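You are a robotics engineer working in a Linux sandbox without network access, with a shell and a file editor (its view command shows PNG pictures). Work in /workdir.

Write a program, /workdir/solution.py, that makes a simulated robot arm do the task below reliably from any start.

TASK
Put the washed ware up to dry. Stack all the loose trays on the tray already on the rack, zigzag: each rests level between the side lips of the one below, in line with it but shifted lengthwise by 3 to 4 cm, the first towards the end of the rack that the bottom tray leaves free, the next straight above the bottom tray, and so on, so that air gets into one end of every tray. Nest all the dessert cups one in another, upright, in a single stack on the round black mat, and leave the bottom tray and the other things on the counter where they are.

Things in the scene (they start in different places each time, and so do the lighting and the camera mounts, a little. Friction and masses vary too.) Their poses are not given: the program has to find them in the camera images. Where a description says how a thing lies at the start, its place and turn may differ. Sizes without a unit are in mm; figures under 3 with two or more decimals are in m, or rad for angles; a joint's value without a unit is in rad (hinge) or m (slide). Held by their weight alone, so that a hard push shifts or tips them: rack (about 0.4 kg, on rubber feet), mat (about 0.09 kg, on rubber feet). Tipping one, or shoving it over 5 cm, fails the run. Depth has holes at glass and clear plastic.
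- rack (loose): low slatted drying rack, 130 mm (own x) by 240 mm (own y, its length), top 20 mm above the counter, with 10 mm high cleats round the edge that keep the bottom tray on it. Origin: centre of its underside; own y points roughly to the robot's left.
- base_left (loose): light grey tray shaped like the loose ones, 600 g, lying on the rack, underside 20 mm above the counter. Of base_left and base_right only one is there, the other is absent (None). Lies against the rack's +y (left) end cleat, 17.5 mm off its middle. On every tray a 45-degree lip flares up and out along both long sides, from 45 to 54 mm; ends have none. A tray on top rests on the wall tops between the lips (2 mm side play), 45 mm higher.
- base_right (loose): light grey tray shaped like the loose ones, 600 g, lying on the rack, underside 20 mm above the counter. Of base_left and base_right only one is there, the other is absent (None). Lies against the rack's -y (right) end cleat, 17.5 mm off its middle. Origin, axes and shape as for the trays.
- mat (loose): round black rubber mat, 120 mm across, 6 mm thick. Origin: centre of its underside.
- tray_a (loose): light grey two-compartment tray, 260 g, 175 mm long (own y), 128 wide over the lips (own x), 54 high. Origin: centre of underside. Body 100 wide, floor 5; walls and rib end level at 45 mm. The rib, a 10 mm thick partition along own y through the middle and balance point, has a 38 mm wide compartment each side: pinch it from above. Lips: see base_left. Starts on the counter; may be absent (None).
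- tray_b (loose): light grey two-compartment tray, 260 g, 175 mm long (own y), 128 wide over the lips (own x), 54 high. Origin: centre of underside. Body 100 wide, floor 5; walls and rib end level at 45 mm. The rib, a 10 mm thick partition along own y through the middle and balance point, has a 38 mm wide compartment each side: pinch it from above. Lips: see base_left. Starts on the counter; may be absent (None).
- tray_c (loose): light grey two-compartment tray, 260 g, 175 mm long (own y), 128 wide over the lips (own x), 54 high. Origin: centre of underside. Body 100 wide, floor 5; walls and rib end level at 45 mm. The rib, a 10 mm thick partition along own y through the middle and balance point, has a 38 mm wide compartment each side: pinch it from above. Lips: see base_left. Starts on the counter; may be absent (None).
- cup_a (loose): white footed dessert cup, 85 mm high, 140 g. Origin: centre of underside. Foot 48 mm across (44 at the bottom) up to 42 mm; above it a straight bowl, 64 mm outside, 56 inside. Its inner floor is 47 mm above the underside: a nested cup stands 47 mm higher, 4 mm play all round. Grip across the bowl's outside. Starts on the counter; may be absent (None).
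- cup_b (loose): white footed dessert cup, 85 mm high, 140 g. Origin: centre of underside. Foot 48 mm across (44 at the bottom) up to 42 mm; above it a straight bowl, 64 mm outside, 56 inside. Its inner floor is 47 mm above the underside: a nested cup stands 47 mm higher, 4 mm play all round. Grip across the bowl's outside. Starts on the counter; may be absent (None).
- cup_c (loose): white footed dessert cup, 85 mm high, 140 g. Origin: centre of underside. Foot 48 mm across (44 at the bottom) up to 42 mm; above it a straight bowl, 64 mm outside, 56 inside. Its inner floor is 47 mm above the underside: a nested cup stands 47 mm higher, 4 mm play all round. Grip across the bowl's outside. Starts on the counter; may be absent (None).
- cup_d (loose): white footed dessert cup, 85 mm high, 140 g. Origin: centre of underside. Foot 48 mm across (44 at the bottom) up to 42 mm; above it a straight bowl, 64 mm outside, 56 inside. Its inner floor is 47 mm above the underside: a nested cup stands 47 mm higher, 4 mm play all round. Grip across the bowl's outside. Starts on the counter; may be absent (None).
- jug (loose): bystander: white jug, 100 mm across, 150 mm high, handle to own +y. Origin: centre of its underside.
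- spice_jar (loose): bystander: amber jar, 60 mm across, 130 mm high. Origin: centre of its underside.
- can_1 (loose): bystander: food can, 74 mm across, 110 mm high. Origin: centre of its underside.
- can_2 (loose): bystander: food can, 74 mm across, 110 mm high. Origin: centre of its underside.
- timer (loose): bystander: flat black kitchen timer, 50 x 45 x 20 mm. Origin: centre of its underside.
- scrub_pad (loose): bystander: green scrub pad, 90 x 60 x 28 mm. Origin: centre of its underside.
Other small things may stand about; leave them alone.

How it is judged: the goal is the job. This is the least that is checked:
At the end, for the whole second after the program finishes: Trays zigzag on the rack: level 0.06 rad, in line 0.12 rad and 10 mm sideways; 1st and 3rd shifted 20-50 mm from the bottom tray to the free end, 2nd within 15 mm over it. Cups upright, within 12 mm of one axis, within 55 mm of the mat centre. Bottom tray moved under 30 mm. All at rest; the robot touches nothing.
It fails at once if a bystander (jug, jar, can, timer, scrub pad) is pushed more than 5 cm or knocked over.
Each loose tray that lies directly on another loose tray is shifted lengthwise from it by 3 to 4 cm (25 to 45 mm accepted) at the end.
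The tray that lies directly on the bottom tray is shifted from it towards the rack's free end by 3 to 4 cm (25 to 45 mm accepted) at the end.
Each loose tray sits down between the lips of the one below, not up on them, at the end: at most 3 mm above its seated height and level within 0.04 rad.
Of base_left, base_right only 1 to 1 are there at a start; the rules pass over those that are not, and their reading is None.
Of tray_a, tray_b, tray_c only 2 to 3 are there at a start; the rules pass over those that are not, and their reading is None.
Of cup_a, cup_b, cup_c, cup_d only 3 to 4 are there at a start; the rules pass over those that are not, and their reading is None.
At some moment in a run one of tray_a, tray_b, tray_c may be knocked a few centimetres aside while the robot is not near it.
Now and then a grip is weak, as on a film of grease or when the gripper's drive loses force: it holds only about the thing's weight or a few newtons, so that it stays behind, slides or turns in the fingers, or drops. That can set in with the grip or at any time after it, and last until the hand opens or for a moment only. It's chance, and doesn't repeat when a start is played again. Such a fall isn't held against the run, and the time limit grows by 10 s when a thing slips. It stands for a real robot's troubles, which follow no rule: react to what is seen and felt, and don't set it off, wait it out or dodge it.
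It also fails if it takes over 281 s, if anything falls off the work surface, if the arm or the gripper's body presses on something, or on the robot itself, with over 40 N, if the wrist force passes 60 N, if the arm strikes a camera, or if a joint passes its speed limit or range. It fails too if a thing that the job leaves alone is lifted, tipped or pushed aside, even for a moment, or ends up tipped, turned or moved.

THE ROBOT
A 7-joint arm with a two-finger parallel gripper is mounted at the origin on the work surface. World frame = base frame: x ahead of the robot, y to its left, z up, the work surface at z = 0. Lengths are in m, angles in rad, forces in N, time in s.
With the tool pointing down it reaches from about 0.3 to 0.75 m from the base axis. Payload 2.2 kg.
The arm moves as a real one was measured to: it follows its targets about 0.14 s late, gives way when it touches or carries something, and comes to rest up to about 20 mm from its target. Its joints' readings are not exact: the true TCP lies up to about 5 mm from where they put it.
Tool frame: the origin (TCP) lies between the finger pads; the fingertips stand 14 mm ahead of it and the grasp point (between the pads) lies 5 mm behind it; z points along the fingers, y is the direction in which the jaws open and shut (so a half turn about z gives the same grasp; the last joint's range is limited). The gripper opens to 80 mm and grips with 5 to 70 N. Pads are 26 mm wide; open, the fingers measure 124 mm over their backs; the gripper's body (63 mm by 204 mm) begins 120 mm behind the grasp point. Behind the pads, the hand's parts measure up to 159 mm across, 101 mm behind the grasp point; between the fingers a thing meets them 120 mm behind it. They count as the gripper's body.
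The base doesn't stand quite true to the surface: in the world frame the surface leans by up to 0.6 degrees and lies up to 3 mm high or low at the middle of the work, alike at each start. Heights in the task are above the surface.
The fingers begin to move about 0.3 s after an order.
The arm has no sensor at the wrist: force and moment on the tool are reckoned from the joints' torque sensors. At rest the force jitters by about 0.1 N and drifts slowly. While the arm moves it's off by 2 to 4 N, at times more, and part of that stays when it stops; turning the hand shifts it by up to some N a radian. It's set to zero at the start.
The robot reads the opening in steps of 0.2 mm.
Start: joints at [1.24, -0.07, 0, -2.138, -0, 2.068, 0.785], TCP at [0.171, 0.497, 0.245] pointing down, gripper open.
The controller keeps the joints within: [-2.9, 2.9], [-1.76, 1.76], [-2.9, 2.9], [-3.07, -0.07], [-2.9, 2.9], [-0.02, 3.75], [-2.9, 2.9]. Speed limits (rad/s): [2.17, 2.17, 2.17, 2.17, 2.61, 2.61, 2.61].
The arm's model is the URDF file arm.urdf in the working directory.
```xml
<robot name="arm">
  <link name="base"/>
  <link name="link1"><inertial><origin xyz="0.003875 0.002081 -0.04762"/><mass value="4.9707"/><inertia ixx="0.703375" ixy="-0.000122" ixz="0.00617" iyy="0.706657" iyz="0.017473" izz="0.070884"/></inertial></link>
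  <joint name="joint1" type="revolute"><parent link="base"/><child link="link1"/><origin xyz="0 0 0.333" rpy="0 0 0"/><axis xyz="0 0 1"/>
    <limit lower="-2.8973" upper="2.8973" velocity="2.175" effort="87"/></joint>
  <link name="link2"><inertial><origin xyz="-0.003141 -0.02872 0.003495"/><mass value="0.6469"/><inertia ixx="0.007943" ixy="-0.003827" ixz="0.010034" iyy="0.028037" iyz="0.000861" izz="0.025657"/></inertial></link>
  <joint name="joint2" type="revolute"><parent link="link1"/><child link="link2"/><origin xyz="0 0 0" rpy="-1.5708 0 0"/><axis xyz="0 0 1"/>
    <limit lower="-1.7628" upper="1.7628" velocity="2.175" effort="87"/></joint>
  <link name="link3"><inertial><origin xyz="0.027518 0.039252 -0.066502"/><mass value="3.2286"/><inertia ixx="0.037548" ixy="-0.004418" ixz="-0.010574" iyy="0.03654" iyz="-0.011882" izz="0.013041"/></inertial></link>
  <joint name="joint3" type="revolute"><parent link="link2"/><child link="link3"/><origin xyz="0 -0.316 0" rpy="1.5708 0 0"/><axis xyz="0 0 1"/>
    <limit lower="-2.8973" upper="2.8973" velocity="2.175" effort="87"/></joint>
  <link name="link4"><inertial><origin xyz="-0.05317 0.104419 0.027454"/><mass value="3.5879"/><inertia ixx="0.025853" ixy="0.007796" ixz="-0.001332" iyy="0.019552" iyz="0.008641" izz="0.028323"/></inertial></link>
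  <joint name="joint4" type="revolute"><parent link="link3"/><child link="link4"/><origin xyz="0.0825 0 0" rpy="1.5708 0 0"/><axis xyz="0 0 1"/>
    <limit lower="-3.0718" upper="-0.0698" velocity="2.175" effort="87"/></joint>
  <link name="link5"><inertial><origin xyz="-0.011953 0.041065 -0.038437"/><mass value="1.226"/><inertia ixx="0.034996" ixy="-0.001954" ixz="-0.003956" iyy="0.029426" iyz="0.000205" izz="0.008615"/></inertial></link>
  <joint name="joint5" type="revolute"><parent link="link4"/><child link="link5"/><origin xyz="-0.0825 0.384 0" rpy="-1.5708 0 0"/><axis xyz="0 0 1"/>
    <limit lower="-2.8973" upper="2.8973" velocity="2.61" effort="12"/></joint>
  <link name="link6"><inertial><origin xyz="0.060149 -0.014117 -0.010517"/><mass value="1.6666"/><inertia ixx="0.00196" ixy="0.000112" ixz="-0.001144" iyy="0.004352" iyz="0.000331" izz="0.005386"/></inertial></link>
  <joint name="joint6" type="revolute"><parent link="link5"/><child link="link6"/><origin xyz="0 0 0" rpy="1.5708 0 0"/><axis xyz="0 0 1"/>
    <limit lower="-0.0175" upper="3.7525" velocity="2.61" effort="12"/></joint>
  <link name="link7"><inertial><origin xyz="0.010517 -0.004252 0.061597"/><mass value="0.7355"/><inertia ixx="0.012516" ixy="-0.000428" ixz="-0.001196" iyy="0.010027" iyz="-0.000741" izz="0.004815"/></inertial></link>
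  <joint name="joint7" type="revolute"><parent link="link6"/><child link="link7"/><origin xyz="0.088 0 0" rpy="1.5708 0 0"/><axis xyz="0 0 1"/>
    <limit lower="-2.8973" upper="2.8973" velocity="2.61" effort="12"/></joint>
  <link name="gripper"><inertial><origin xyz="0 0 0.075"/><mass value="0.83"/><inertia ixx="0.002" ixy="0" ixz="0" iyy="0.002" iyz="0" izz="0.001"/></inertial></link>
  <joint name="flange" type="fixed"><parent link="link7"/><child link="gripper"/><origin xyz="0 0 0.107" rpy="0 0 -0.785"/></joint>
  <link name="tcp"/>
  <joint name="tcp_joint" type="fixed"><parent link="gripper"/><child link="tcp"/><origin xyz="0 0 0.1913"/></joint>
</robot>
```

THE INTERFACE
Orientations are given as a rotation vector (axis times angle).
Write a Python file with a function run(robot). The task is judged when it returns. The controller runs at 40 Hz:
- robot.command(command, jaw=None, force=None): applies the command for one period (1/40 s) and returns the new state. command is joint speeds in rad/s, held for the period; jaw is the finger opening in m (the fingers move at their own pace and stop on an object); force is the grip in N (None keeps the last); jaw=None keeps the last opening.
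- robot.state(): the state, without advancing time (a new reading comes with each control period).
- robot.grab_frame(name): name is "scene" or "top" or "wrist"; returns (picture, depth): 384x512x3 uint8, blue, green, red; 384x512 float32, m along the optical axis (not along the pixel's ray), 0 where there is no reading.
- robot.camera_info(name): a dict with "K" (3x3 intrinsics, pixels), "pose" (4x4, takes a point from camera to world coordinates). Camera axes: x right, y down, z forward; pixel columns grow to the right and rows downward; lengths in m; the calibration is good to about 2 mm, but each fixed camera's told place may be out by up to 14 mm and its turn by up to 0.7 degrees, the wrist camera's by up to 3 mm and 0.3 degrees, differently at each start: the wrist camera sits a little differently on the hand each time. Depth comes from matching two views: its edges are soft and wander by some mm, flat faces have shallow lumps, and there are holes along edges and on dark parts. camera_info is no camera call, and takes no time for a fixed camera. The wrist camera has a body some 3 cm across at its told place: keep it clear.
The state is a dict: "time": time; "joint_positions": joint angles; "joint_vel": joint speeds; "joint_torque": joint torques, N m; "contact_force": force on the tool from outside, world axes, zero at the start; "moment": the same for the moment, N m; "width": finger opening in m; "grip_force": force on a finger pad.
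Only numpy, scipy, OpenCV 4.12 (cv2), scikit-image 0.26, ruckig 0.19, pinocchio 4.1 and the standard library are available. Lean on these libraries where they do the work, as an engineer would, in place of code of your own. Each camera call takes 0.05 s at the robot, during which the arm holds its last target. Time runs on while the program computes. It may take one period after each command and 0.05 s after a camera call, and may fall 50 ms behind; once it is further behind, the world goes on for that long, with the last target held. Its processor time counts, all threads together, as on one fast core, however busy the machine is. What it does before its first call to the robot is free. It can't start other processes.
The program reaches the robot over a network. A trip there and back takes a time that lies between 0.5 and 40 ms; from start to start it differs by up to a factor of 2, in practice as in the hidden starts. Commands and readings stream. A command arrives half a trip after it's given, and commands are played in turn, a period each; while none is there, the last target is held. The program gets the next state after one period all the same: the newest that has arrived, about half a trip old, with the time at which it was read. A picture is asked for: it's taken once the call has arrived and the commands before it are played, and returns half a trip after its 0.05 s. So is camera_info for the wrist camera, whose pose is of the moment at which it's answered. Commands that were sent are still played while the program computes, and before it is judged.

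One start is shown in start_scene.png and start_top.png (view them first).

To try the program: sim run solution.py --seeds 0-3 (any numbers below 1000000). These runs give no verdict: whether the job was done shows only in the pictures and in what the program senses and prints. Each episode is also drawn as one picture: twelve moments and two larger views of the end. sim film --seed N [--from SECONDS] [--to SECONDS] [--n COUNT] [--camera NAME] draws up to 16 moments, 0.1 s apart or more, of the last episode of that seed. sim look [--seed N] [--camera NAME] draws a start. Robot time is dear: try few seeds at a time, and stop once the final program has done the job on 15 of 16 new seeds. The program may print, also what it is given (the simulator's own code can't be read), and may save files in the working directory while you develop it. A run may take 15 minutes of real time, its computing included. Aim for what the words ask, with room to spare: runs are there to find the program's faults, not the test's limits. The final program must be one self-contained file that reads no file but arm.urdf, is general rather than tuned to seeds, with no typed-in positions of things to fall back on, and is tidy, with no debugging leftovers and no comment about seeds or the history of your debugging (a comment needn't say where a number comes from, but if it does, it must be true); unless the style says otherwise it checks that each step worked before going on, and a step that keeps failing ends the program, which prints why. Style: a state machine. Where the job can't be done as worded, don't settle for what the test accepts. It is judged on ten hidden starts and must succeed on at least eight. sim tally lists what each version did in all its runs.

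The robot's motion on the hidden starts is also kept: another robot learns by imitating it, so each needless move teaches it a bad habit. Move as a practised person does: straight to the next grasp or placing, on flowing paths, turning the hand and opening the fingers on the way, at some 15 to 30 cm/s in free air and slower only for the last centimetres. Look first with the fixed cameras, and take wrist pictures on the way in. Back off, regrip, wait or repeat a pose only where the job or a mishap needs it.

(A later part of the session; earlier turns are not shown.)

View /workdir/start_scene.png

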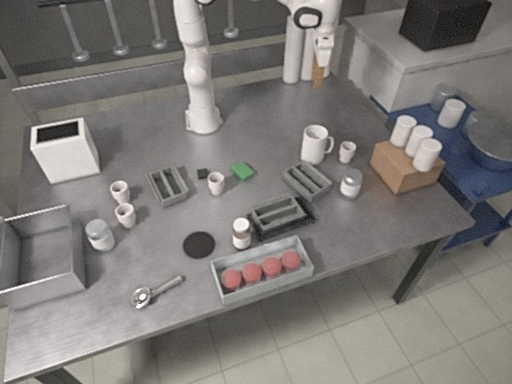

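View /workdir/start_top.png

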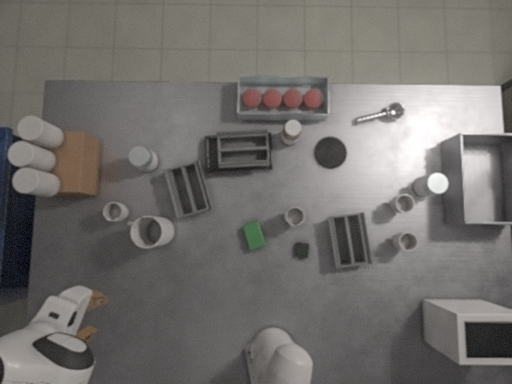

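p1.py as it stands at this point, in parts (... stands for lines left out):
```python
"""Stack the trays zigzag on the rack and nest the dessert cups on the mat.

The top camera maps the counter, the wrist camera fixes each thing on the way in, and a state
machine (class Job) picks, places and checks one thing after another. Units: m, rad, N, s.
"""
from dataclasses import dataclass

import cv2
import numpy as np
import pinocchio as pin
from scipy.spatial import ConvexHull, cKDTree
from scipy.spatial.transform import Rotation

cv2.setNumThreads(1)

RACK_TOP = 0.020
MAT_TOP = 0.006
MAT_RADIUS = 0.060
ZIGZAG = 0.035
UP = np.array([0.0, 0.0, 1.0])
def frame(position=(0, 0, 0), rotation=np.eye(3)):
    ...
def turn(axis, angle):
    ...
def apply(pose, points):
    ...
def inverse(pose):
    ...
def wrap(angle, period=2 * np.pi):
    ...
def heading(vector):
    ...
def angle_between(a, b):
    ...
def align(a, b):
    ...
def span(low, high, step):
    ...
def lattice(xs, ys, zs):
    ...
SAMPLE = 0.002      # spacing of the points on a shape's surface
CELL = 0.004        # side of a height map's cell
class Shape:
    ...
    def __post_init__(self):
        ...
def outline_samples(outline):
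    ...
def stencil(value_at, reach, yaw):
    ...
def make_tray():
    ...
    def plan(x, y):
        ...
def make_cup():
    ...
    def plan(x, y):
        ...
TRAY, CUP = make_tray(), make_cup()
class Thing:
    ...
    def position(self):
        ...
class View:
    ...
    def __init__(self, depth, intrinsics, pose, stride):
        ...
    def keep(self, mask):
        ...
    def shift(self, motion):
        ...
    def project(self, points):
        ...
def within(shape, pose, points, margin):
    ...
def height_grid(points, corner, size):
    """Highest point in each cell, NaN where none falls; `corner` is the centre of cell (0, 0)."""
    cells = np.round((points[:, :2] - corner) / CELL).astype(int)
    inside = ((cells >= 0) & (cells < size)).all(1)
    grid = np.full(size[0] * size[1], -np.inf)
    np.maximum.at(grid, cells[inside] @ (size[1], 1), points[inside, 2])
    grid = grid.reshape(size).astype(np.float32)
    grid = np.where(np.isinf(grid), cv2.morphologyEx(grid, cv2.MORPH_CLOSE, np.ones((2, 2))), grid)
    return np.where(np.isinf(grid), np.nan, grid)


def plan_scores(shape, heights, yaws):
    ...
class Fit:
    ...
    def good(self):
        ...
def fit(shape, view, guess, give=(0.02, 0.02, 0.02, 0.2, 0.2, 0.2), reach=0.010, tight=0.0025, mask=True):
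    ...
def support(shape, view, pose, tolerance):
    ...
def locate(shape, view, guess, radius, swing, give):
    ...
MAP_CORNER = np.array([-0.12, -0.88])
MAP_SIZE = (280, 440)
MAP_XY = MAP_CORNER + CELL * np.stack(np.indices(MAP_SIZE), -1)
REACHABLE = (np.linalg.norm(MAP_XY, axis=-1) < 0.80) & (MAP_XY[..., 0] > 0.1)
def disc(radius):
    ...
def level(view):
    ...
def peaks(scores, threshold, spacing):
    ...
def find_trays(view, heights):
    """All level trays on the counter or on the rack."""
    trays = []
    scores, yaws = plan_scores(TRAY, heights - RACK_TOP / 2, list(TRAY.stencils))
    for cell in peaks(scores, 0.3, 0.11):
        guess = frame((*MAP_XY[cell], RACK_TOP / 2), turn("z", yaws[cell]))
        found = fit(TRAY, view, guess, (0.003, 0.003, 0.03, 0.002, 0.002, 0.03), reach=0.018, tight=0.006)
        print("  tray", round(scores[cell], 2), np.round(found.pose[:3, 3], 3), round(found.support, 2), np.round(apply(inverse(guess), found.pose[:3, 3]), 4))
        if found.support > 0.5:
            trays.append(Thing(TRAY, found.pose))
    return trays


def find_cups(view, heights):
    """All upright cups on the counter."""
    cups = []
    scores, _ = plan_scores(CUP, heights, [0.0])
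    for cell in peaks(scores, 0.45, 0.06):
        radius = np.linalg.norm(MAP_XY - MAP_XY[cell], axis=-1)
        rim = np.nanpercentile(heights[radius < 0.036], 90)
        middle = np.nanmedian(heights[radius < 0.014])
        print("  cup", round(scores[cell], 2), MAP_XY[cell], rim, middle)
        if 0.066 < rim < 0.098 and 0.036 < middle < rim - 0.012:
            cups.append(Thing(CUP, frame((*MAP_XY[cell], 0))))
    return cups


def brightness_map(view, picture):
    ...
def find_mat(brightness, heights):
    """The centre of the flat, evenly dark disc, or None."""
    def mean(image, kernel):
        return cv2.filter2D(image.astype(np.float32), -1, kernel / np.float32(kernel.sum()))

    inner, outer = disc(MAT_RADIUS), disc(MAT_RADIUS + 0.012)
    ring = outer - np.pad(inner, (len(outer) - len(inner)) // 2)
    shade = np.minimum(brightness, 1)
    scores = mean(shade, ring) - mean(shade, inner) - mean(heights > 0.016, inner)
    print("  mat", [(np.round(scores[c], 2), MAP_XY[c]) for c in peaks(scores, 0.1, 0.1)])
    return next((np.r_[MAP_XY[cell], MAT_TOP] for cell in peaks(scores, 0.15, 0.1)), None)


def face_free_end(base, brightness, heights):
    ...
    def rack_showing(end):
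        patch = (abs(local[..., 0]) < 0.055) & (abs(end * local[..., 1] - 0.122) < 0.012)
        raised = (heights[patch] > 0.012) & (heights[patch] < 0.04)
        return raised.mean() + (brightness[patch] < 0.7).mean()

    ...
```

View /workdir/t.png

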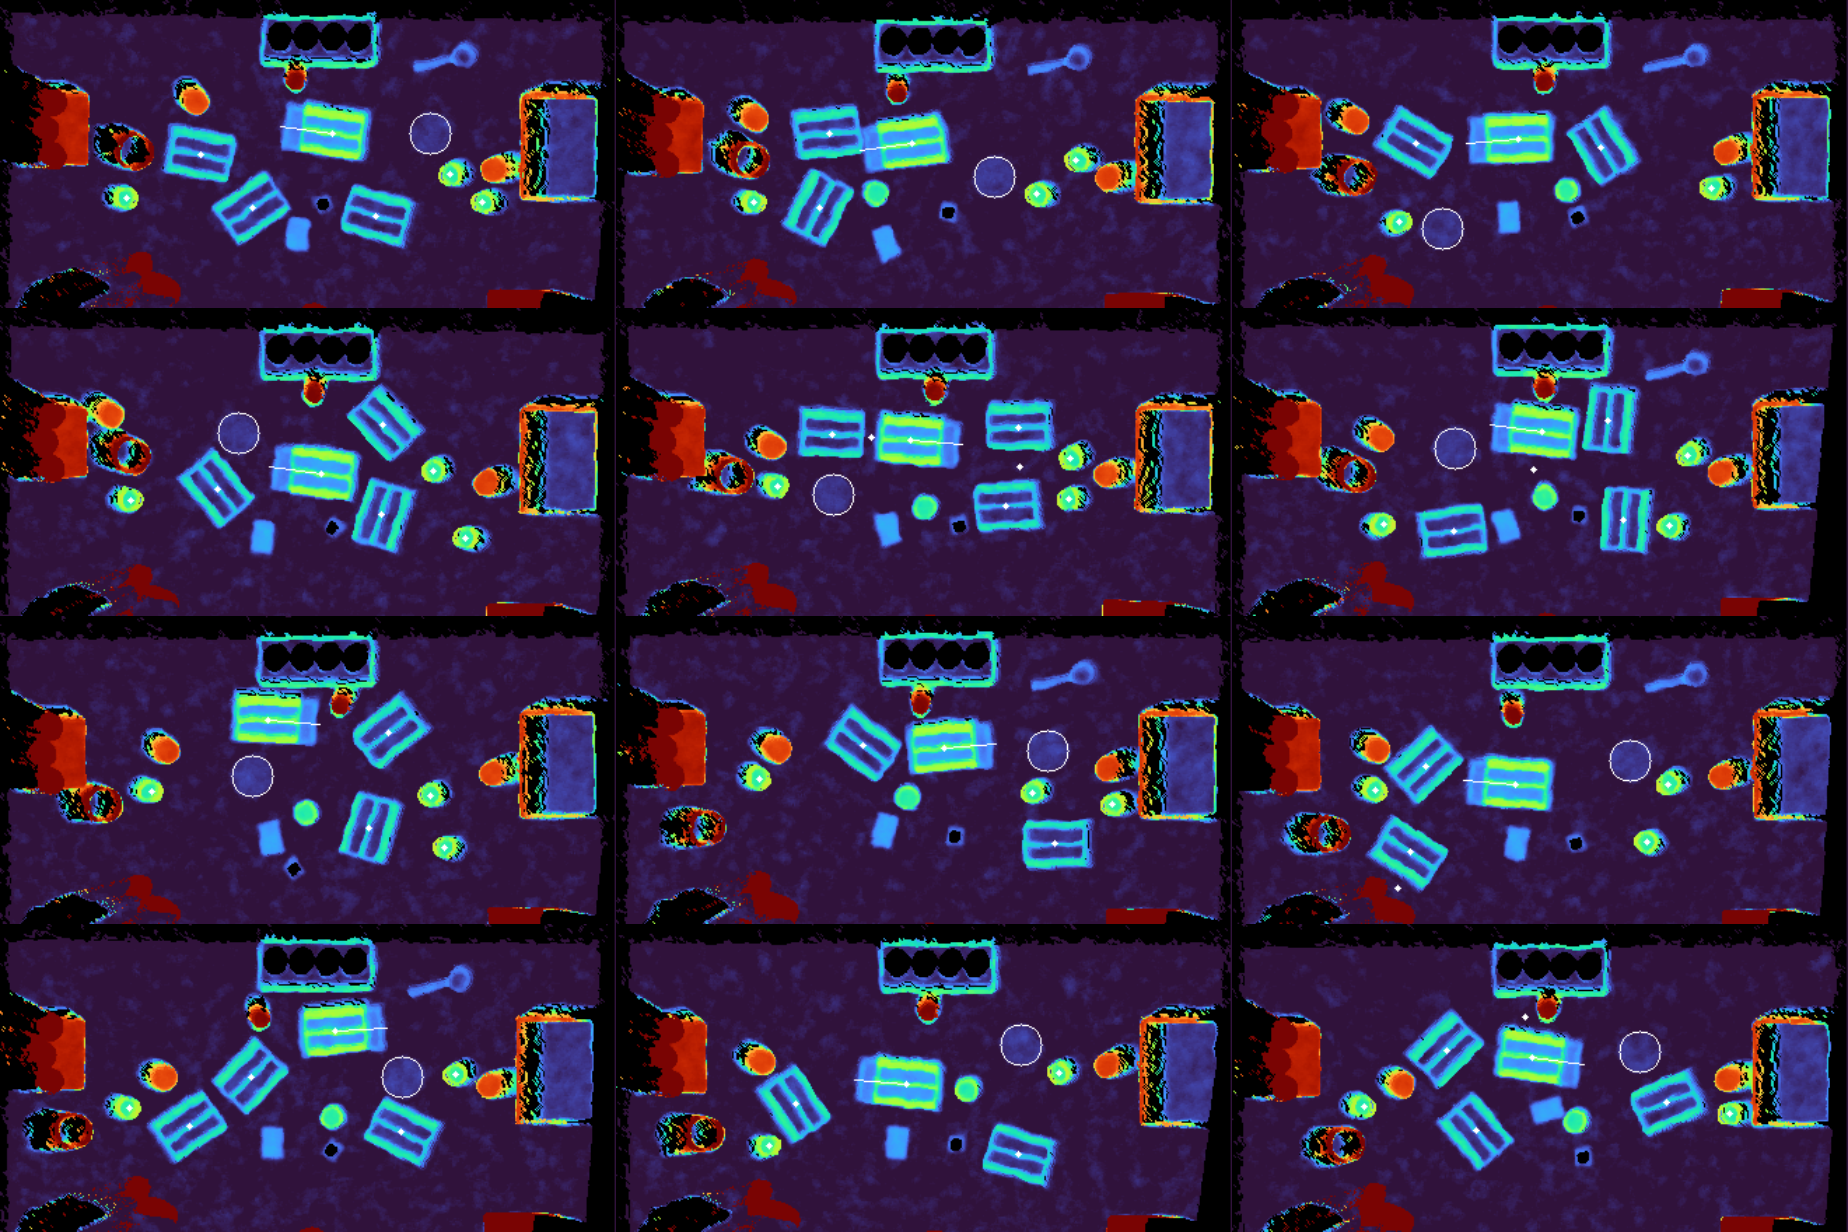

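```bash
cd /workdir; python3 - <<'E'
import re
s=open('p1.py').read()
s=re.sub(r'\n *print\(.*','',s)
s=s.replace('''np.full(size[0] * size[1], -np.inf)''','np.full(size[0] * size[1], -1.0)')
s=s.replace('''np.where(np.isinf(grid), cv2.morphologyEx(grid, cv2.MORPH_CLOSE, np.ones((2, 2))), grid)''','np.where(grid == -1, cv2.morphologyEx(grid, cv2.MORPH_CLOSE, np.ones((3, 3))), grid)')
s=s.replace('np.where(np.isinf(grid), np.nan, grid)','np.where(grid == -1, np.nan, grid)')
s=s.replace('peaks(scores, 0.3, 0.11)','peaks(scores, 0.42, 0.11)').replace('peaks(scores, 0.45, 0.06)','peaks(scores, 0.52, 0.06)')
s=s.replace('0.066 < rim < 0.098 and 0.036 < middle < rim - 0.012','0.049 < rim < 0.095 and 0.038 < middle < 0.058')
s=s.replace('peaks(scores, 0.15, 0.1)','peaks(scores, 0.28, 0.1)')
s=s.replace('''        raised = (heights[patch] > 0.012) & (heights[patch] < 0.04)
        return raised.mean() + (brightness[patch] < 0.7).mean()
''','''        return np.mean(~(heights[patch] < 0.012) & (brightness[patch] < 0.7))
''')
s=s.replace("from dataclasses import dataclass\n","from collections import deque\nfrom dataclasses import dataclass\n").replace("from scipy.spatial.transform import Rotation\n","")
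open('p1.py','w').write(s)
E
cat > p2.py <<'E'


class Counter:
    """Heights of all that is to be left alone. `to_world` takes the map into the robot's frame."""

    def __init__(self, view, things):
        hidden = np.zeros(len(view.points), bool)
        for thing in things:
            outline, _ = view.project(apply(thing.pose, thing.shape.hull))
            mask = np.zeros(view.depth.shape, np.uint8)
            cv2.fillConvexPoly(mask, cv2.convexHull(np.round(outline).astype(np.int32)), 1)
            covered = cv2.dilate(mask, np.ones((7, 7)))[view.pixels[:, 1], view.pixels[:, 0]] > 0
            hidden |= covered & (view.points[:, 2] < thing.position[2] + thing.shape.height + 0.01)
        heights = height_grid(view.points[~hidden], MAP_CORNER, MAP_SIZE)
        self.heights = np.maximum(np.nan_to_num(heights), 0)
        self.to_world = np.eye(4)

    @property
    def normal(self):
        return self.to_world[:3, 2]

    def cells(self, points):
        """Map cells of world points, and the points' heights above the counter."""
        local = apply(inverse(self.to_world), points)
        cells = np.round((local[..., :2] - MAP_CORNER) / CELL).astype(np.int32)
        return np.clip(cells, 0, np.array(MAP_SIZE, np.int32) - 1), local[..., 2]

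    def obstacles(self, things):
        """The height map with the given things drawn in."""
        heights = self.heights.copy()
        for thing in things:
            cells, tops = self.cells(apply(thing.pose, thing.shape.hull))
            drawn = np.zeros_like(heights)
            cv2.fillConvexPoly(drawn, cv2.convexHull(cells[:, ::-1].copy()), float(tops.max()))
            heights = np.maximum(heights, drawn)
        return heights

    def headroom(self, heights, margin, poses, outline):
        """For each tool pose, how far the outline is above all that is within `margin` sideways."""
        points = outline @ poses[:, :3, :3].transpose(0, 2, 1) + poses[:, None, :3, 3]
        cells, levels = self.cells(points)
        return (levels - cv2.dilate(heights, disc(margin))[cells[..., 0], cells[..., 1]]).min(1)


# ---------------------------------------------------------------- the arm

PERIOD = 0.025
LAG = 0.14                  # of the arm behind its targets
JAW_DELAY = 0.3
PICTURE_TIME = 0.05
CRUISE, CLIMB, SPIN, TILT = 0.28, 0.22, 1.4, 0.7
RAMP = 0.42                 # time to reach full speed
POINTING_DOWN = np.diag([1.0, -1.0, -1.0])
WRIST_NEUTRAL = 0.785       # the last joint's angle when the tool's x axis points away from the base


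class Mishap(Exception):
    """Something unplanned was felt or seen."""


class Failure(Exception):
    """The job can't go on."""


def to_pose(vector):
    """Tool pose from (x, y, z, yaw, pitch, roll); the angles are zero with the tool pointing down."""
    return frame(vector[:3], pin.rpy.rpyToMatrix(vector[5], vector[4], vector[3]) @ POINTING_DOWN)


def to_vector(pose, near_yaw=None):
    """Inverse of to_pose. By default the yaw is the one that lies within the last joint's range."""
    roll, pitch, yaw = pin.rpy.matrixToRpy(pose[:3, :3] @ POINTING_DOWN)
    if near_yaw is None:
        near_yaw = heading(pose[:3, 3]) + WRIST_NEUTRAL
    return np.array([*pose[:3, 3], near_yaw + wrap(yaw - near_yaw), pitch, roll])


def hand_outline(opening):
    """Points on the fingers, the gripper's body, the camera and the wrist, in the tool frame."""
    half = opening / 2
    fingers = [(x, side * (half + y), z) for x in (-0.013, 0, 0.013) for side in (-1, 1)
               for y, z in ((0, 0.014), (0.011, 0.014), (0.022, 0.014), (0.031, -0.04), (0.04, -0.07))]
    body = lattice(np.linspace(-0.032, 0.032, 4), np.linspace(-0.102, 0.102, 13), [-0.125])
    camera = lattice([0.045, 0.062, 0.079, 0.096], [-0.002, 0.016, 0.034], [-0.15])
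    wrist = [(r * np.cos(a), r * np.sin(a), z) for r, z in ((0.05, -0.19), (0.06, -0.26))
             for a in span(0, 2 * np.pi, 0.4)]
    return np.vstack([fingers, body, camera, wrist])


class Stroke:
    """One smooth displacement of the tool. Strokes that overlap in time add up to a flowing path."""

    def __init__(self, change, speed, ramp=RAMP):
        self.change = np.array(change, float)
        self.start = 0.0
        flat_out = max(np.linalg.norm(self.change[:3]) / speed, abs(self.change[3]) / SPIN,
                       np.linalg.norm(self.change[4:]) / TILT)
        self.ramp = max(min(ramp, np.sqrt(flat_out * ramp)), 0.12)
        self.duration = max(flat_out, self.ramp) + self.ramp

    @property
    def end(self):
        return self.start + self.duration

    def progress(self, elapsed):
        def run_up(t):
            ramping = np.clip(t, 0, self.ramp)
            return (ramping - self.ramp / np.pi * np.sin(np.pi * ramping / self.ramp)) / 2 \
                + np.maximum(t - self.ramp, 0)

        cruise = self.duration - self.ramp
        return (run_up(elapsed) - run_up(elapsed - cruise)) / cruise


def rise(height):
    return np.array([0, 0, height, 0, 0, 0], float)


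class Arm:
    """Plays strokes, with feedback on the tool's pose against joint friction and sag."""

    GAIN, INTEGRAL_GAIN = 1.0, 5.0
    MOST_CORRECTION = np.array([0.02, 0.02, 0.02, 0.07, 0.06, 0.06])

    def __init__(self, robot):
        self.model = pin.buildModelFromUrdf("arm.urdf")
        self.data = self.model.createData()
        self.tcp = self.model.getFrameId("tcp")
        self.lowest, self.highest = self.model.lowerPositionLimit + 0.04, self.model.upperPositionLimit - 0.04
        self.robot = robot
        self.state = robot.state()
        self.joints = self.state["joint_positions"].copy()
        wrist = robot.camera_info("wrist")
        self.intrinsics = wrist["K"]
        self.camera_mount = inverse(self.pose) @ wrist["pose"]
        self.goal = to_vector(self.pose)        # where the tool is once all strokes are played
        self.strokes, self.clock = [], 0.0
        self.lagged = np.array([self.goal, self.goal])
        self.integral, self.correction = np.zeros(6), np.zeros(6)
        self.steered = np.ones(6, bool)         # axes under feedback; the others yield to contact
        self.forces = deque([self.state["contact_force"]], 20)
        self.opening, self.grip_force = None, None
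        self.holding = None                     # the width that the fingers should keep
        self.aim = self.goal.copy()

    def forward(self, joints):
        pin.framesForwardKinematics(self.model, self.data, joints)
        return self.data.oMf[self.tcp].homogeneous

    def solve(self, pose, joints):
        """Joints for a nearby pose; the spare freedom keeps the elbow up and the joints off their ends."""
        drift = 0.2 * (np.maximum(self.lowest + 0.25 - joints, 0) - np.maximum(joints - self.highest + 0.25, 0))
        drift[2] -= 0.04 * joints[2]
        for _ in range(3):
            now = self.forward(joints)
            error = np.r_[pose[:3, 3] - now[:3, 3], pin.log3(pose[:3, :3] @ now[:3, :3].T)]
            jacobian = pin.computeFrameJacobian(self.model, self.data, joints, self.tcp, pin.LOCAL_WORLD_ALIGNED)
            step = jacobian.T @ np.linalg.solve(jacobian @ jacobian.T + 2e-4 * np.eye(6), error - jacobian @ drift)
            joints = np.clip(joints + drift + step, self.lowest, self.highest)
            drift = np.zeros(7)
        return joints

    @property
    def pose(self):
        return self.forward(self.state["joint_positions"])

    @property
    def vector(self):
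        return to_vector(self.pose, self.lagged[1, 3])

    @property
    def width(self):
        return self.state["width"]

    @property
    def remaining(self):
        return max((stroke.end for stroke in self.strokes), default=self.clock) - self.clock

    def mean_force(self, count):
        return np.mean(list(self.forces)[-count:], 0)

    def add(self, stroke, delay=0.0):
        stroke.start = self.clock + delay
        self.strokes.append(stroke)
        self.goal = self.goal + stroke.change

    def move_to(self, vector, speed, ramp=RAMP):
        self.add(Stroke(vector - self.goal, speed, ramp))

    def set_jaws(self, opening, force=None):
        self.opening, self.grip_force = opening, force

    def tick(self, pace=1.0):
        """Run one control period."""
        self.clock += pace * PERIOD
        self.strokes = [stroke for stroke in self.strokes if stroke.end > self.clock]
        self.aim = self.goal - sum(s.change * (1 - s.progress(self.clock - s.start)) for s in self.strokes)
        error = self.lagged[1] - self.vector
        self.integral += self.steered * self.INTEGRAL_GAIN * PERIOD * error
        self.integral = np.clip(self.integral, -self.MOST_CORRECTION, self.MOST_CORRECTION)
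        wanted = np.clip(self.GAIN * error + self.integral, -self.MOST_CORRECTION, self.MOST_CORRECTION)
        self.correction += 0.6 * self.steered * (wanted - self.correction)
        speeds = (self.solve(to_pose(self.aim + self.correction), self.joints) - self.joints) / PERIOD
        speeds /= max(1.0, (abs(speeds) / (0.85 * self.model.velocityLimit)).max())
        self.joints = self.joints + speeds * PERIOD
        self.take(self.robot.command(speeds, jaw=self.opening, force=self.grip_force))

    def take(self, state):
        """Take in a new reading, and advance the model of where the lagging arm should be."""
        elapsed = state["time"] - self.state["time"]
        self.state = state
        self.forces.append(state["contact_force"])
        steps = max(1, round(elapsed / 0.005))
        share = 1 - np.exp(-elapsed / steps / (LAG / 2))
        for _ in range(steps):
            self.lagged[0] += share * (self.aim - self.lagged[0])
            self.lagged[1] += share * (self.lagged[0] - self.lagged[1])

    def play(self, until):
        """Run until the condition holds, on guard against a lost grip and against bumps."""
        while not until():
            self.tick()
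            if self.holding is not None and self.width < self.holding - 0.006:
                self.brake()
                raise Mishap("the grip was lost")
            if np.linalg.norm(self.mean_force(2) - self.mean_force(20)) > 14:
                self.stay()
                raise Mishap("the hand bumped into something")

    def finish(self, early=0.0):
        self.play(lambda: self.remaining <= early)

    def wait(self, duration, until=lambda: False):
        deadline = self.clock + duration
        self.play(lambda: self.clock >= deadline or until())

    def brake(self):
        for pace in np.linspace(1, 0, 10):
            self.tick(pace)
        self.strokes, self.goal = [], self.aim.copy()

    def stay(self):
        """Drop all strokes and stay where the tool is now."""
        self.strokes, self.goal = [], self.vector
        self.lagged[:] = self.goal

    def feel(self, until):
        """Run until the condition holds (False) or the tool is stopped from below (True)."""
        free = self.mean_force(8)[2]

        def touching():
            push, behind = self.mean_force(2)[2] - free, self.vector[2] - self.lagged[1, 2]
            return push > 7 or (push > 4 and behind > 0.0007)

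        self.play(lambda: touching() or until())
        if not touching():
            return False
        self.stay()
        return True

    def look(self):
        """A wrist view, without the fingers."""
        before = self.state
        _, depth = self.robot.grab_frame("wrist")
        self.take(self.robot.state())
        share = max(0.0, 1 - PICTURE_TIME / max(self.state["time"] - before["time"], PICTURE_TIME))
        tool = self.forward((1 - share) * before["joint_positions"] + share * self.state["joint_positions"])
        view = View(depth, self.intrinsics, tool @ self.camera_mount, 3)
        x, y, z = apply(inverse(tool), view.points).T
        view.keep(~((abs(x) < 0.019) & (abs(y) > self.width / 2 - 0.004) & (abs(y) < self.width / 2 + 0.05 - 0.03 * (z > -0.03))
                    & (z < 0.019)) & (z > -0.1))
        return view, tool

    def own_points(self, points):
        """Which of the world points belong to the robot."""
        local = apply(inverse(self.pose), points)
        own = (np.hypot(local[:, 0], local[:, 1]) < 0.14) & (local[:, 2] < 0.04)
        chain = np.array([np.zeros(3)] + [joint.translation for joint in list(self.data.oMi)[1:]])
        axis = np.vstack([np.linspace(a, b, 8) for a, b in zip(chain[:-1], chain[1:])])
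        high = np.flatnonzero((points[:, 2] > 0.15) | (np.hypot(points[:, 0], points[:, 1]) < 0.17))
        own[high] |= cKDTree(axis).query(points[high])[0] < 0.17
        return own


# ---------------------------------------------------------------- the job

TRAVEL_GAP = 0.030          # above obstacles while travelling
TRAVEL_MARGIN = 0.024       # beside them
HOVER = 0.025               # of a carried thing above its stack while the camera looks
LEVEL_GIVE = (0.02, 0.02, 0.02, 0.003, 0.003, 0.1)
FREE_GIVE = (0.02, 0.02, 0.02, 0.1, 0.1, 0.1)
MOST_TRIES = 6


def shifted(pose, offset):
    return frame(pose[:3, 3] + offset, pose[:3, :3])


def tray_facing(pose, direction):
    """The same tray, with its y axis on the side of `direction`."""
    return pose if pose[:3, 1] @ direction > 0 else pose @ frame(rotation=turn("z", np.pi))


class Job:
    """The state machine: each state is a method that returns the next one."""

    def __init__(self, robot):
        self.robot = robot
        self.arm = Arm(robot)
        self.counter = None
        self.registered = False
        self.loose = []
        self.stacks = {TRAY: [], CUP: []}
        self.mat = None
        self.thing = None           # the one being moved
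        self.in_hand = None         # its pose in the tool frame
        self.hand = None            # the tool pose for the coming grasp or placing

    def run(self):
        state = self.survey
        while state is not None:
            try:
                state = state()
            except Mishap as mishap:
                self.note(f"{state.__name__}: {mishap}")
                state = self.recover

    def note(self, text):
        print(f"{self.arm.state['time']:6.1f} s  {text}")

    # ----- helpers

    @property
    def things(self):
        return self.loose + self.stacks[TRAY] + self.stacks[CUP]

    def obstacles(self, without=()):
        return self.counter.obstacles([thing for thing in self.things if thing not in without])

    def count_try(self):
        self.thing.tries += 1
        if self.thing.tries > MOST_TRIES:
            raise Failure(f"a {self.thing.shape.name} could not be put in its place in {MOST_TRIES} tries")

    def top_view(self):
        """The top camera's levelled view, without the robot, and its picture."""
        frames = [self.robot.grab_frame("top") for _ in range(3)]
        depths = np.stack([depth for _, depth in frames])
        depth = (depths.sum(0) / np.maximum((depths > 0).sum(0), 1)).astype(np.float32)
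        info = self.robot.camera_info("top")
        view = View(depth, info["K"], info["pose"], 1)
        level(view)
        view.keep(~self.arm.own_points(view.points))
        return view, frames[0][0]

    def register(self, view, seen):
        """Tie the map to the robot's frame by the counter and by one thing in a wrist view."""
        points = view.points[view.solid][::4]
        basis = np.c_[points[:, :2], np.ones(len(points))]
        plane = np.zeros(3)
        for tolerance in (0.014, 0.005, 0.002, 0.002):
            flat = abs(basis @ plane - points[:, 2]) < tolerance
            plane = np.linalg.lstsq(basis[flat], points[flat, 2], rcond=None)[0]
        offset = (seen[:3, 3] - self.thing.position)[:2]
        self.registered = np.linalg.norm(offset) < 0.025
        to_world = frame((*(self.counter.to_world[:2, 3] + offset * self.registered), plane[2]),
                         align(UP, (-plane[0], -plane[1], 1)))
        change = to_world @ inverse(self.counter.to_world)
        self.counter.to_world = to_world
        self.mat = apply(change, self.mat)
        for thing in self.things:
            thing.pose = change @ thing.pose
        self.note(f"DBG register {offset.round(4)} {plane.round(4)}")

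    def fly(self, goal, outline, heights):
        """Start an arch from where the tool is to `goal`, just high enough to clear the obstacles."""
        arm = self.arm
        start = arm.goal
        across = Stroke((goal - start) * (1, 1, 0, 1, 1, 1), CRUISE)
        shares = np.linspace(0, 1, 50)
        poses = np.array([to_pose(start + share * across.change) for share in shares])
        needed = start[2] + TRAVEL_GAP - self.counter.headroom(heights, TRAVEL_MARGIN, poses, outline)
        sweep = np.linalg.norm(across.change[:2]) + 0.1 * np.linalg.norm(across.change[3:])
        top = max(start[2], goal[2], needed.max() if sweep > 0.008 else 0)
        up, down = Stroke(rise(top - start[2]), CLIMB), Stroke(rise(goal[2] - top), CLIMB)
        times = np.arange(0, across.duration, PERIOD)
        progress = across.progress(times)
        under_way = np.minimum(progress, 1 - progress) * sweep > 0.004
        times, floor = times[under_way], np.interp(progress[under_way], shares, needed) - 0.002
        across_at = 0.0
        while (start[2] + up.change[2] * up.progress(times + across_at) < floor).any():
            across_at += PERIOD
        down_at = max(up.duration - 0.1, across_at + across.duration - down.duration)
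        while (top + down.change[2] * down.progress(times + across_at - down_at) < floor).any():
            down_at += PERIOD
        arm.add(up)
        arm.add(across, across_at)
        arm.add(down, down_at)

    def costs(self, poses, outline, heights):
        """Tool vectors for the poses, and a cost for each from nearness to obstacles and joint limits."""
        vectors = np.array([to_vector(pose) for pose in poses])
        wrist = abs(np.arctan2(vectors[:, 1], vectors[:, 0]) + WRIST_NEUTRAL - vectors[:, 3])
        costs = 10 * np.maximum(wrist - 2.4, 0) + 100 * (wrist > 2.85)
        for margin, cost in ((0.004, 20), (0.012, 6), (0.020, 2), (0.032, 0.7)):
            costs += cost * (self.counter.headroom(heights, margin, np.array(poses), outline) < 0.003)
        return vectors, costs

    def grasps(self, thing):
        """The tool poses in which the thing can be gripped."""
        shape = thing.shape
        spins = (np.pi / 2, -np.pi / 2) if shape is TRAY else span(-np.pi, np.pi, 0.15)
        return [thing.pose @ frame(shape.grip_height * UP, turn("z", spin) @ POINTING_DOWN) for spin in spins]

    def seat_pose(self, shape):
        """Where the next thing of this shape belongs. A tray's y axis points to the rack's free end."""
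        stack = self.stacks[shape]
        if not stack:
            return frame(self.mat, self.counter.to_world[:3, :3])
        below = stack[-1].pose
        shift = 0.0 if shape is CUP else ZIGZAG if len(stack) % 2 else -ZIGZAG
        upright = frame(below[:3, 3], align(below[:3, 2], self.counter.normal) @ below[:3, :3])
        return upright @ frame((0, shift, shape.pitch))

    def uncovered_end(self):
        """The direction in which the top tray will stick out from under the next one."""
        trays = self.stacks[TRAY]
        return trays[-1].pose[:3, 1] * (-1 if len(trays) % 2 else 1)

    def placing(self, near_yaw):
        """The tool pose that seats the held thing; a tray with the camera over the uncovered end."""
        seat = self.seat_pose(self.thing.shape)
        if self.thing.shape is TRAY:
            return tray_facing(seat, self.uncovered_end()) @ inverse(tray_facing(self.in_hand, (1, 0, 0)))
        hand = seat @ inverse(self.in_hand)
        spin = near_yaw - heading(hand[:3, 0])
        return seat @ frame(rotation=turn("z", spin)) @ inverse(self.in_hand)

    def see_in_hand(self, view, tool):
        """Update the held thing's pose in the tool frame; returns how far it has moved and turned."""
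        shape = self.thing.shape
        found = fit(shape, view, tool @ self.in_hand, FREE_GIVE, reach=0.006)
        if not found.good:
            raise Mishap(f"the {shape.name} is not where it was gripped")
        before, self.in_hand = self.in_hand, inverse(tool) @ found.pose
        self.note(f"DBG in hand {(self.in_hand[:3, 3] * 1e3).round(1)} ax {self.in_hand[:3, 2].round(3)} {self.in_hand[:3, 1].round(3)} s {found.support:.2f} n {found.count} w {self.arm.width:.4f} f {self.arm.state['grip_force']:.1f}")
        return np.linalg.norm(self.in_hand[:3, 3] - before[:3, 3]), angle_between(self.in_hand[:3, 2], before[:3, 2])

    # ----- states

    def survey(self):
        view, picture = self.top_view()
        heights = height_grid(view.points, MAP_CORNER, MAP_SIZE)
        brightness = brightness_map(view, picture)
        trays, cups = find_trays(view, heights), find_cups(view, heights)
        bases = [tray for tray in trays if abs(tray.position[2] - RACK_TOP) < 0.007]
        self.mat = find_mat(brightness, heights)
        if len(bases) != 1 or self.mat is None:
            raise Failure("the top camera does not show the mat and one tray on the rack")
        bases[0].pose = face_free_end(bases[0].pose, brightness, heights)
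        self.stacks[TRAY] = bases
        self.loose = [tray for tray in trays if abs(tray.position[2]) < 0.007] + cups
        self.counter = Counter(view, self.loose)
        self.note(f"found {len(self.loose) - len(cups)} loose trays and {len(cups)} cups")
        return self.choose

    def choose(self):
        """Trays go first, as a cup can be gripped from any side that the tray stack leaves free."""
        if not self.loose:
            return self.withdraw
        self.thing = min(self.loose, key=lambda thing: (
            thing.shape is CUP, np.linalg.norm(thing.position[:2] - self.arm.goal[:2])))
        return self.approach

    def approach(self):
        """Go to above the thing, and fix its pose with the wrist camera on the way down."""
        arm, thing, shape = self.arm, self.thing, self.thing.shape
        self.count_try()
        outline = hand_outline(shape.opening)
        vectors, costs = self.costs(self.grasps(thing), outline, self.obstacles([thing]))
        costs += abs(vectors[:, 3] - arm.goal[3])
        if shape is TRAY:
            costs += abs(vectors[:, 3] - heading(self.uncovered_end()))
        grasp = vectors[costs.argmin()]
        self.note(f"DBG approach {shape.name} {grasp.round(3)} cost {costs.min():.1f}")
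        arm.set_jaws(shape.opening)
        self.fly(grasp + rise(0.10), outline, self.obstacles())
        arm.finish(early=0.12)
        view, _ = arm.look()
        found = locate(shape, view, thing.pose, 0.07 if shape is TRAY else 0.03, 0.8, FREE_GIVE)
        self.note(f"DBG seen {((found.pose - thing.pose)[:3, 3] * 1e3).round(1)} ax {found.pose[:3, 2].round(3)} s {found.support:.2f} n {found.count}")
        if not found.good:
            raise Mishap(f"the {shape.name} is not where it was")
        if not self.registered:
            self.register(view, found.pose)
        moved = np.linalg.norm(found.pose[:2, 3] - grasp[:2])
        thing.pose = found.pose
        if moved > 0.03:
            return self.approach
        self.hand = min(self.grasps(thing), key=lambda pose: abs(wrap(heading(pose[:3, 0]) - grasp[3])))
        return self.grasp

    def grasp(self):
        arm, thing, shape = self.arm, self.thing, self.thing.shape
        goal = to_vector(self.hand, arm.goal[3])
        entry = goal + rise(shape.height - shape.grip_height + 0.022)
        arm.add(Stroke((goal - arm.goal) * (1, 1, 0, 1, 1, 1), 0.12, 0.3))
        arm.move_to(entry, 0.14)
        arm.finish(early=0.3)
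        arm.wait(1.0, lambda: np.linalg.norm((arm.vector - goal)[:2]) < 0.004)
        arm.move_to(goal, 0.10, 0.3)
        blocked = arm.feel(lambda: arm.remaining <= 0.05)
        if blocked and arm.vector[2] - goal[2] > 0.008:
            raise Mishap(f"the fingers met the {shape.name} too early")
        arm.set_jaws(0.0, shape.grip_force)
        arm.wait(JAW_DELAY)
        self.note(f"DBG grasp err {((arm.vector - goal) * 1e3).round(1)}")
        arm.steered[:] = False
        arm.wait(0.8, lambda: arm.state["grip_force"] > 0.6 * shape.grip_force)
        arm.steered[:] = True
        if abs(arm.width - shape.grip_width) > 0.004:
            raise Mishap(f"the fingers closed to {arm.width * 1000:.0f} mm on the {shape.name}")
        arm.holding = arm.width
        self.in_hand = inverse(arm.pose) @ thing.pose
        self.in_hand[1, 3] = 0.0
        return self.carry

    def carry(self):
        """Lift the thing, see that it came along, and take it to above its stack."""
        arm, thing, shape = self.arm, self.thing, self.thing.shape
        stack = self.stacks[shape]
        yaws = [arm.goal[3]] + (list(span(-np.pi, np.pi, 0.15)) if shape is CUP else [])
        vectors, costs = self.costs([self.placing(yaw) for yaw in yaws], hand_outline(shape.opening),
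                                    self.obstacles([thing] + stack))
        goal = vectors[np.argmin(costs + abs(vectors[:, 3] - arm.goal[3]))]
        outline = np.vstack([hand_outline(shape.grip_width), apply(self.in_hand, shape.shell)])
        start = arm.goal[2]
        self.fly(goal + rise(self.depth_of_seat() + HOVER), outline, self.obstacles([thing]))
        arm.play(lambda: arm.vector[2] > start + 0.02 or arm.remaining <= 0)
        self.see_in_hand(*arm.look())
        arm.finish(early=0.0)
        return self.line_up

    def depth_of_seat(self):
        shape = self.thing.shape
        return shape.height - shape.pitch if self.stacks[shape] else 0.0

    def line_up(self):
        """See the held thing and its stack in one picture, so that the camera's errors cancel."""
        arm, shape = self.arm, self.thing.shape
        stack = self.stacks[shape]
        view, tool = arm.look()
        self.see_in_hand(view, tool)
        if stack:
            view.keep(~within(shape, tool @ self.in_hand, view.points, 0.004))
            below = stack[-1]
            found = fit(shape, view, below.pose, LEVEL_GIVE, reach=0.012)
            self.note(f"DBG below {(apply(inverse(below.pose), found.pose[:3, 3]) * 1e3).round(1)} yaw {wrap(heading(found.pose[:3, 0]) - heading(below.pose[:3, 0])):.3f} s {found.support:.2f} n {found.count}")
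            if not found.good:
                raise Mishap(f"the top of the {shape.name} stack is not where it was")
            below.pose = found.pose
        self.hand = self.placing(arm.goal[3])
        return self.seat

    def seat(self):
        """Lower the thing until its support is felt."""
        arm, shape = self.arm, self.thing.shape
        goal = to_vector(self.hand, arm.goal[3])
        depth = self.depth_of_seat()
        arm.add(Stroke((goal - arm.goal) * (1, 1, 0, 1, 1, 1), 0.08, 0.3))
        arm.move_to(goal + rise(depth + 0.008), 0.06)
        arm.finish(early=0.15)
        if depth:
            foot = self.in_hand[:3, 3]
            arm.wait(1.5, lambda: np.linalg.norm((apply(arm.pose, foot) - apply(self.hand, foot))[:2]) < 0.0015)
        self.note(f"DBG entry err {((arm.vector - goal) * 1e3).round(1)}")
        arm.move_to(goal + rise(0.006), 0.07, 0.3)
        arm.add(Stroke(rise(-0.013), 0.025, 0.15), max(arm.remaining - 0.25, 0))
        deadline = arm.clock + arm.remaining + 0.2
        touched = arm.feel(lambda: arm.clock > deadline)
        self.note(f"DBG seat touched {touched} err {((arm.vector - goal) * 1e3).round(1)}")
        if depth and arm.vector[2] - goal[2] > 0.005:
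            self.note(f"the {shape.name} caught on the one below")
            self.count_try()
            arm.move_to(goal + rise(depth + HOVER), 0.1)
            arm.finish()
            return self.line_up
        return self.release

    def release(self):
        """Let go, and check the placing while rising from it."""
        arm, thing, shape = self.arm, self.thing, self.thing.shape
        stack, seat = self.stacks[shape], self.seat_pose(shape)
        thing.pose = arm.pose @ self.in_hand
        self.let_go(shape)
        arm.move_to(arm.goal + rise(0.075), CLIMB)
        arm.finish(early=0.12)
        view, _ = arm.look()
        found = fit(shape, view, thing.pose, FREE_GIVE)
        if not found.good:
            raise Mishap(f"the {shape.name} is not where it was put")
        thing.pose = tray_facing(found.pose, seat[:3, 1]) if shape is TRAY else found.pose
        offset = apply(inverse(seat), thing.position)
        lean = angle_between(thing.pose[:3, 2], seat[:3, 2])
        self.note(f"DBG placed {(offset * 1e3).round(1)} lean {lean:.3f} yaw {wrap(heading(thing.pose[:3, 0]) - heading(seat[:3, 0])):.3f} s {found.support:.2f}")
        allowed = (0.005, 0.005, 0.003) if shape is TRAY else (0.006, 0.006, 0.005) if stack else (0.02, 0.02, 0.008)
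        if (abs(offset) > allowed).any() or lean > (0.03 if shape is TRAY else 0.06):
            self.note(f"the {shape.name} is off its seat by {np.round(offset * 1000, 1)} mm and {lean:.3f} rad")
            return self.approach
        self.loose.remove(thing)
        stack.append(thing)
        self.note(f"{shape.name} placed")
        return self.choose

    def let_go(self, shape):
        arm = self.arm
        arm.holding = None
        arm.steered[:] = False
        arm.set_jaws(shape.opening)
        arm.wait(1.2, lambda: arm.width > shape.opening - 0.007)
        arm.steered[:] = True

    def recover(self):
        self.arm.holding = None
        self.arm.wait(1.5)
        self.arm.look()
        self.robot.grab_frame("top")
        raise Failure("no recovery")

    def withdraw(self):
        self.arm.finish()
        self.arm.wait(0.3)
        self.note("all trays and cups are stacked")


def run(robot):
    try:
        Job(robot).run()
    except Failure as failure:
        print(f"Stopped: {failure}")
E
cat > rec.py <<'E'

_run = run
def run(robot):
    import pickle, time, traceback
    class R:
        def __init__(s): s.log=[]; s.frames=[]; s.info={}; s.job=None
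        def state(s): return robot.state()
        def camera_info(s,n):
            s.info[n]=robot.camera_info(n); return s.info[n]
        def command(s,c,jaw=None,force=None):
            st=robot.command(c,jaw=jaw,force=force); a=s.job.arm
            s.log.append((st,a.aim.copy(),a.lagged[1].copy(),a.vector,a.correction.copy(),c,jaw)); return st
        def grab_frame(s,n):
            b=robot.state(); f=robot.grab_frame(n); j=s.job
            s.frames.append((n,f,b,robot.state(),[(t.shape.name,t.pose.copy()) for t in j.things],None if j.in_hand is None else j.in_hand.copy(),j.arm.camera_mount)); return f
    r=R(); tag='%d'%(time.time()*1000%1e8); print('tag',tag)
    try:
        r.job=Job(r)
        if 'HOOK' in globals(): HOOK(r)
        r.job.run()
    except Failure as f: print('Stopped:',f)
    except Exception: print(traceback.format_exc())
    finally: pickle.dump((r.log,r.frames,r.info),open('data/r_%s.pkl'%tag,'wb'))
E
cat p1.py p2.py rec.py > dev.py; time sim run dev.py --seeds 0
```

```text
seed 0: ran (55.79 s, 0.88 s of it while the program computed)
  peaks (forces smoothed over 0.04 s; joint_speed as a share of its limit): {'wrist_N': 8.47, 'joint_speed': 0.64}
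  printed:
    tag 18183242
       0.0 s  found 3 loose trays and 3 cups
       0.0 s  DBG approach tray [ 0.404  0.156  0.027 -0.944  0.    -0.   ] cost 3.0
       2.6 s  DBG seen [-5.6  4.3  2.3] ax [-0.013 -0.007  1.   ] s 0.95 n 732
       2.6 s  DBG register [-0.0056  0.0043] [ 0.0151  0.0072 -0.0046]
       4.2 s  DBG grasp err [ 0.4  0.5 -3.4 -0.4 -0.1 -3.1]
       5.0 s  DBG in hand [-0.5  1.2 24.3] ax [-0.001  0.003 -1.   ] [-1.     0.002  0.001] s 0.98 n 1078 w 0.0079 f 40.0
       6.3 s  DBG in hand [-0.3  1.1 24.4] ax [-0.002  0.005 -1.   ] [-1.     0.002  0.002] s 0.98 n 1056 w 0.0079 f 40.0
       6.3 s  DBG below [ 4.8  3.4 -0.9] yaw 0.011 s 0.85 n 470
       6.8 s  DBG entry err [  1.2  -0.8  27.8 -12.2   4.1  -2.3]
       7.5 s  DBG seat touched True err [-1.4  1.8 -0.6  3.9  4.2 -0.6]
       8.7 s  DBG placed [-0.1  2.2 -0.3] lean 0.007 yaw 0.006 s 0.95
       8.7 s  tray placed
       8.7 s  DBG approach tray [ 0.375 -0.191  0.025  1.291 -0.011 -0.012] cost 3.1
      11.2 s  DBG seen [ 7.6 -6.8  2.9] ax [-0.006  0.002  1.   ] s 0.96 n 964
      12.8 s  DBG grasp err [ 3.5 -3.4 -4.3 -0.4  3.4 -3.9]
      13.6 s  DBG in hand [ 3.   0.9 27.1] ax [-0.     0.004 -1.   ] [-1.     0.002  0.   ] s 0.98 n 1106 w 0.0079 f 40.0
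      14.9 s  DBG in hand [ 3.1  0.8 27.2] ax [-0.     0.005 -1.   ] [-1.     0.001  0.   ] s 0.99 n 1099 w 0.0079 f 40.0
      14.9 s  DBG below [ 1.6 -4.5 -0.4] yaw -0.003 s 0.87 n 343
      15.5 s  DBG entry err [ 1.3 -0.1 25.4 -2.8  5.   0. ]
      16.1 s  DBG seat touched True err [-0.8 -0.9  0.2  0.5  5.7  0.5]
      17.3 s  DBG placed [-0.2 -2.8  0.5] lean 0.013 yaw 0.001 s 0.98
      17.3 s  tray placed
      17.3 s  DBG approach tray [ 0.549  0.307  0.033  1.363 -0.01  -0.013] cost 3.1
      19.0 s  DBG seen [ 0.8 -1.2 -2.4] ax [-0.009 -0.002  1.   ] s 0.96 n 761
      20.9 s  DBG grasp err [  4.2   4.7   1.5   1.1  -7.4 -10.1]
      21.7 s  DBG in hand [-3.6  1.  27.3] ax [ 0.002  0.005 -1.   ] [-1.     0.003 -0.001] s 0.97 n 1003 w 0.0079 f 40.0
      24.1 s  DBG in hand [-3.8  1.1 27.3] ax [ 0.     0.005 -1.   ] [-1.     0.003 -0.   ] s 0.98 n 962 w 0.0079 f 40.0
      24.1 s  DBG below [-1.   3.7  0.2] yaw -0.006 s 0.94 n 656
      24.7 s  DBG entry err [ 1.3 -0.  21.  -9.6  6.1  0.1]
      25.6 s  DBG seat touched True err [-0.   1.6 -0.8  2.7  3.6  3. ]
      26.7 s  DBG placed [0.5 1.7 0.9] lean 0.007 yaw 0.000 s 0.98
      26.7 s  tray placed
      26.7 s  DBG approach cup [ 0.493 -0.404  0.062 -1.72   0.009  0.014] cost 0.0
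      28.5 s  DBG seen [ 8.9 -0.6  3.2] ax [-0.015  0.007  1.   ] s 0.95 n 423
      30.1 s  DBG grasp err [ 5.9 -2.5  1.   2.4 -7.4 12.3]
      30.9 s  DBG in hand [-5.9  1.3 65.7] ax [ 0.011 -0.003 -1.   ] [-0.988  0.154 -0.011] s 0.97 n 964 w 0.0605 f 29.8
      31.4 s  DBG in hand [-5.8  1.7 65.7] ax [ 0.01  -0.006 -1.   ] [-0.988  0.153 -0.011] s 0.98 n 972 w 0.0605 f 29.8
      31.9 s  DBG entry err [ -4.    2.5  13.4  -0.4   4.1 -11.3]
      32.4 s  DBG seat touched True err [-1.4  1.3  1.2  0.1 -0.7 -0.9]
      33.6 s  DBG placed [-0.5  0.4  1.4] lean 0.008 yaw 0.005 s 0.97
      33.6 s  cup placed
      33.6 s  DBG approach cup [ 0.413 -0.5    0.06  -0.823 -0.005  0.016] cost 0.9
      34.8 s  DBG seen [10.3  0.7  3.9] ax [-0.015  0.004  1.   ] s 0.95 n 446
      36.4 s  DBG grasp err [  3.1  -5.    0.9  -1.2 -14.3  -0.7]
      37.2 s  DBG in hand [-5.6  1.1 67.2] ax [ 0.016  0.002 -1.   ] [-0.733 -0.68  -0.013] s 0.97 n 963 w 0.0610 f 30.0
      38.5 s  DBG in hand [-5.7  1.2 67.3] ax [ 0.017 -0.001 -1.   ] [-0.734 -0.68  -0.012] s 0.99 n 965 w 0.0610 f 30.0
      38.5 s  DBG below [-1.7 -0.9  0.7] yaw 0.000 s 0.88 n 121
      39.2 s  DBG entry err [ 0.4  1.5 44.9 -0.7  3.  -7. ]
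      40.4 s  DBG seat touched True err [ 0.1  0.1 -0.8  0.1 -1.5  1. ]
      41.6 s  DBG placed [ 0.9  0.1 -0.8] lean 0.004 yaw -0.007 s 0.97
      41.6 s  cup placed
      41.6 s  DBG approach cup [ 0.425  0.52   0.068 -0.673 -0.007  0.015] cost 0.2
      45.1 s  DBG seen [-3.6 -0.  -2.1] ax [-0.016 -0.011  1.   ] s 0.95 n 417
      46.9 s  DBG grasp err [ 0.   5.2  2.4  2.8  0.3 10.1]
      47.7 s  DBG in hand [-0.4  1.9 63.7] ax [ 0.005 -0.008 -1.   ] [-0.627 -0.779  0.004] s 0.98 n 1019 w 0.0606 f 30.0
      51.0 s  DBG in hand [-0.5  1.7 63.8] ax [ 0.005 -0.007 -1.   ] [-0.624 -0.782  0.002] s 0.99 n 1000 w 0.0606 f 30.0
      51.0 s  DBG below [-0.1  0.5  0.1] yaw 0.000 s 0.83 n 74
      51.6 s  DBG entry err [-1.1 -1.2 46.4  1.8  6.9  4.2]
      52.7 s  DBG seat touched True err [-0.9 -2.1 -0.  -2.3 -1.3 -0.1]
      53.9 s  DBG placed [ 0.2 -1.6  1.2] lean 0.006 yaw 0.001 s 0.96
      53.9 s  cup placed
      54.3 s  all trays and cups are stacked
seed 0 drawn, picture: /workdir/pics/film_14_0.png
1 run

real	1m35.953s
user	0m0.040s
sys	0m0.008s
```

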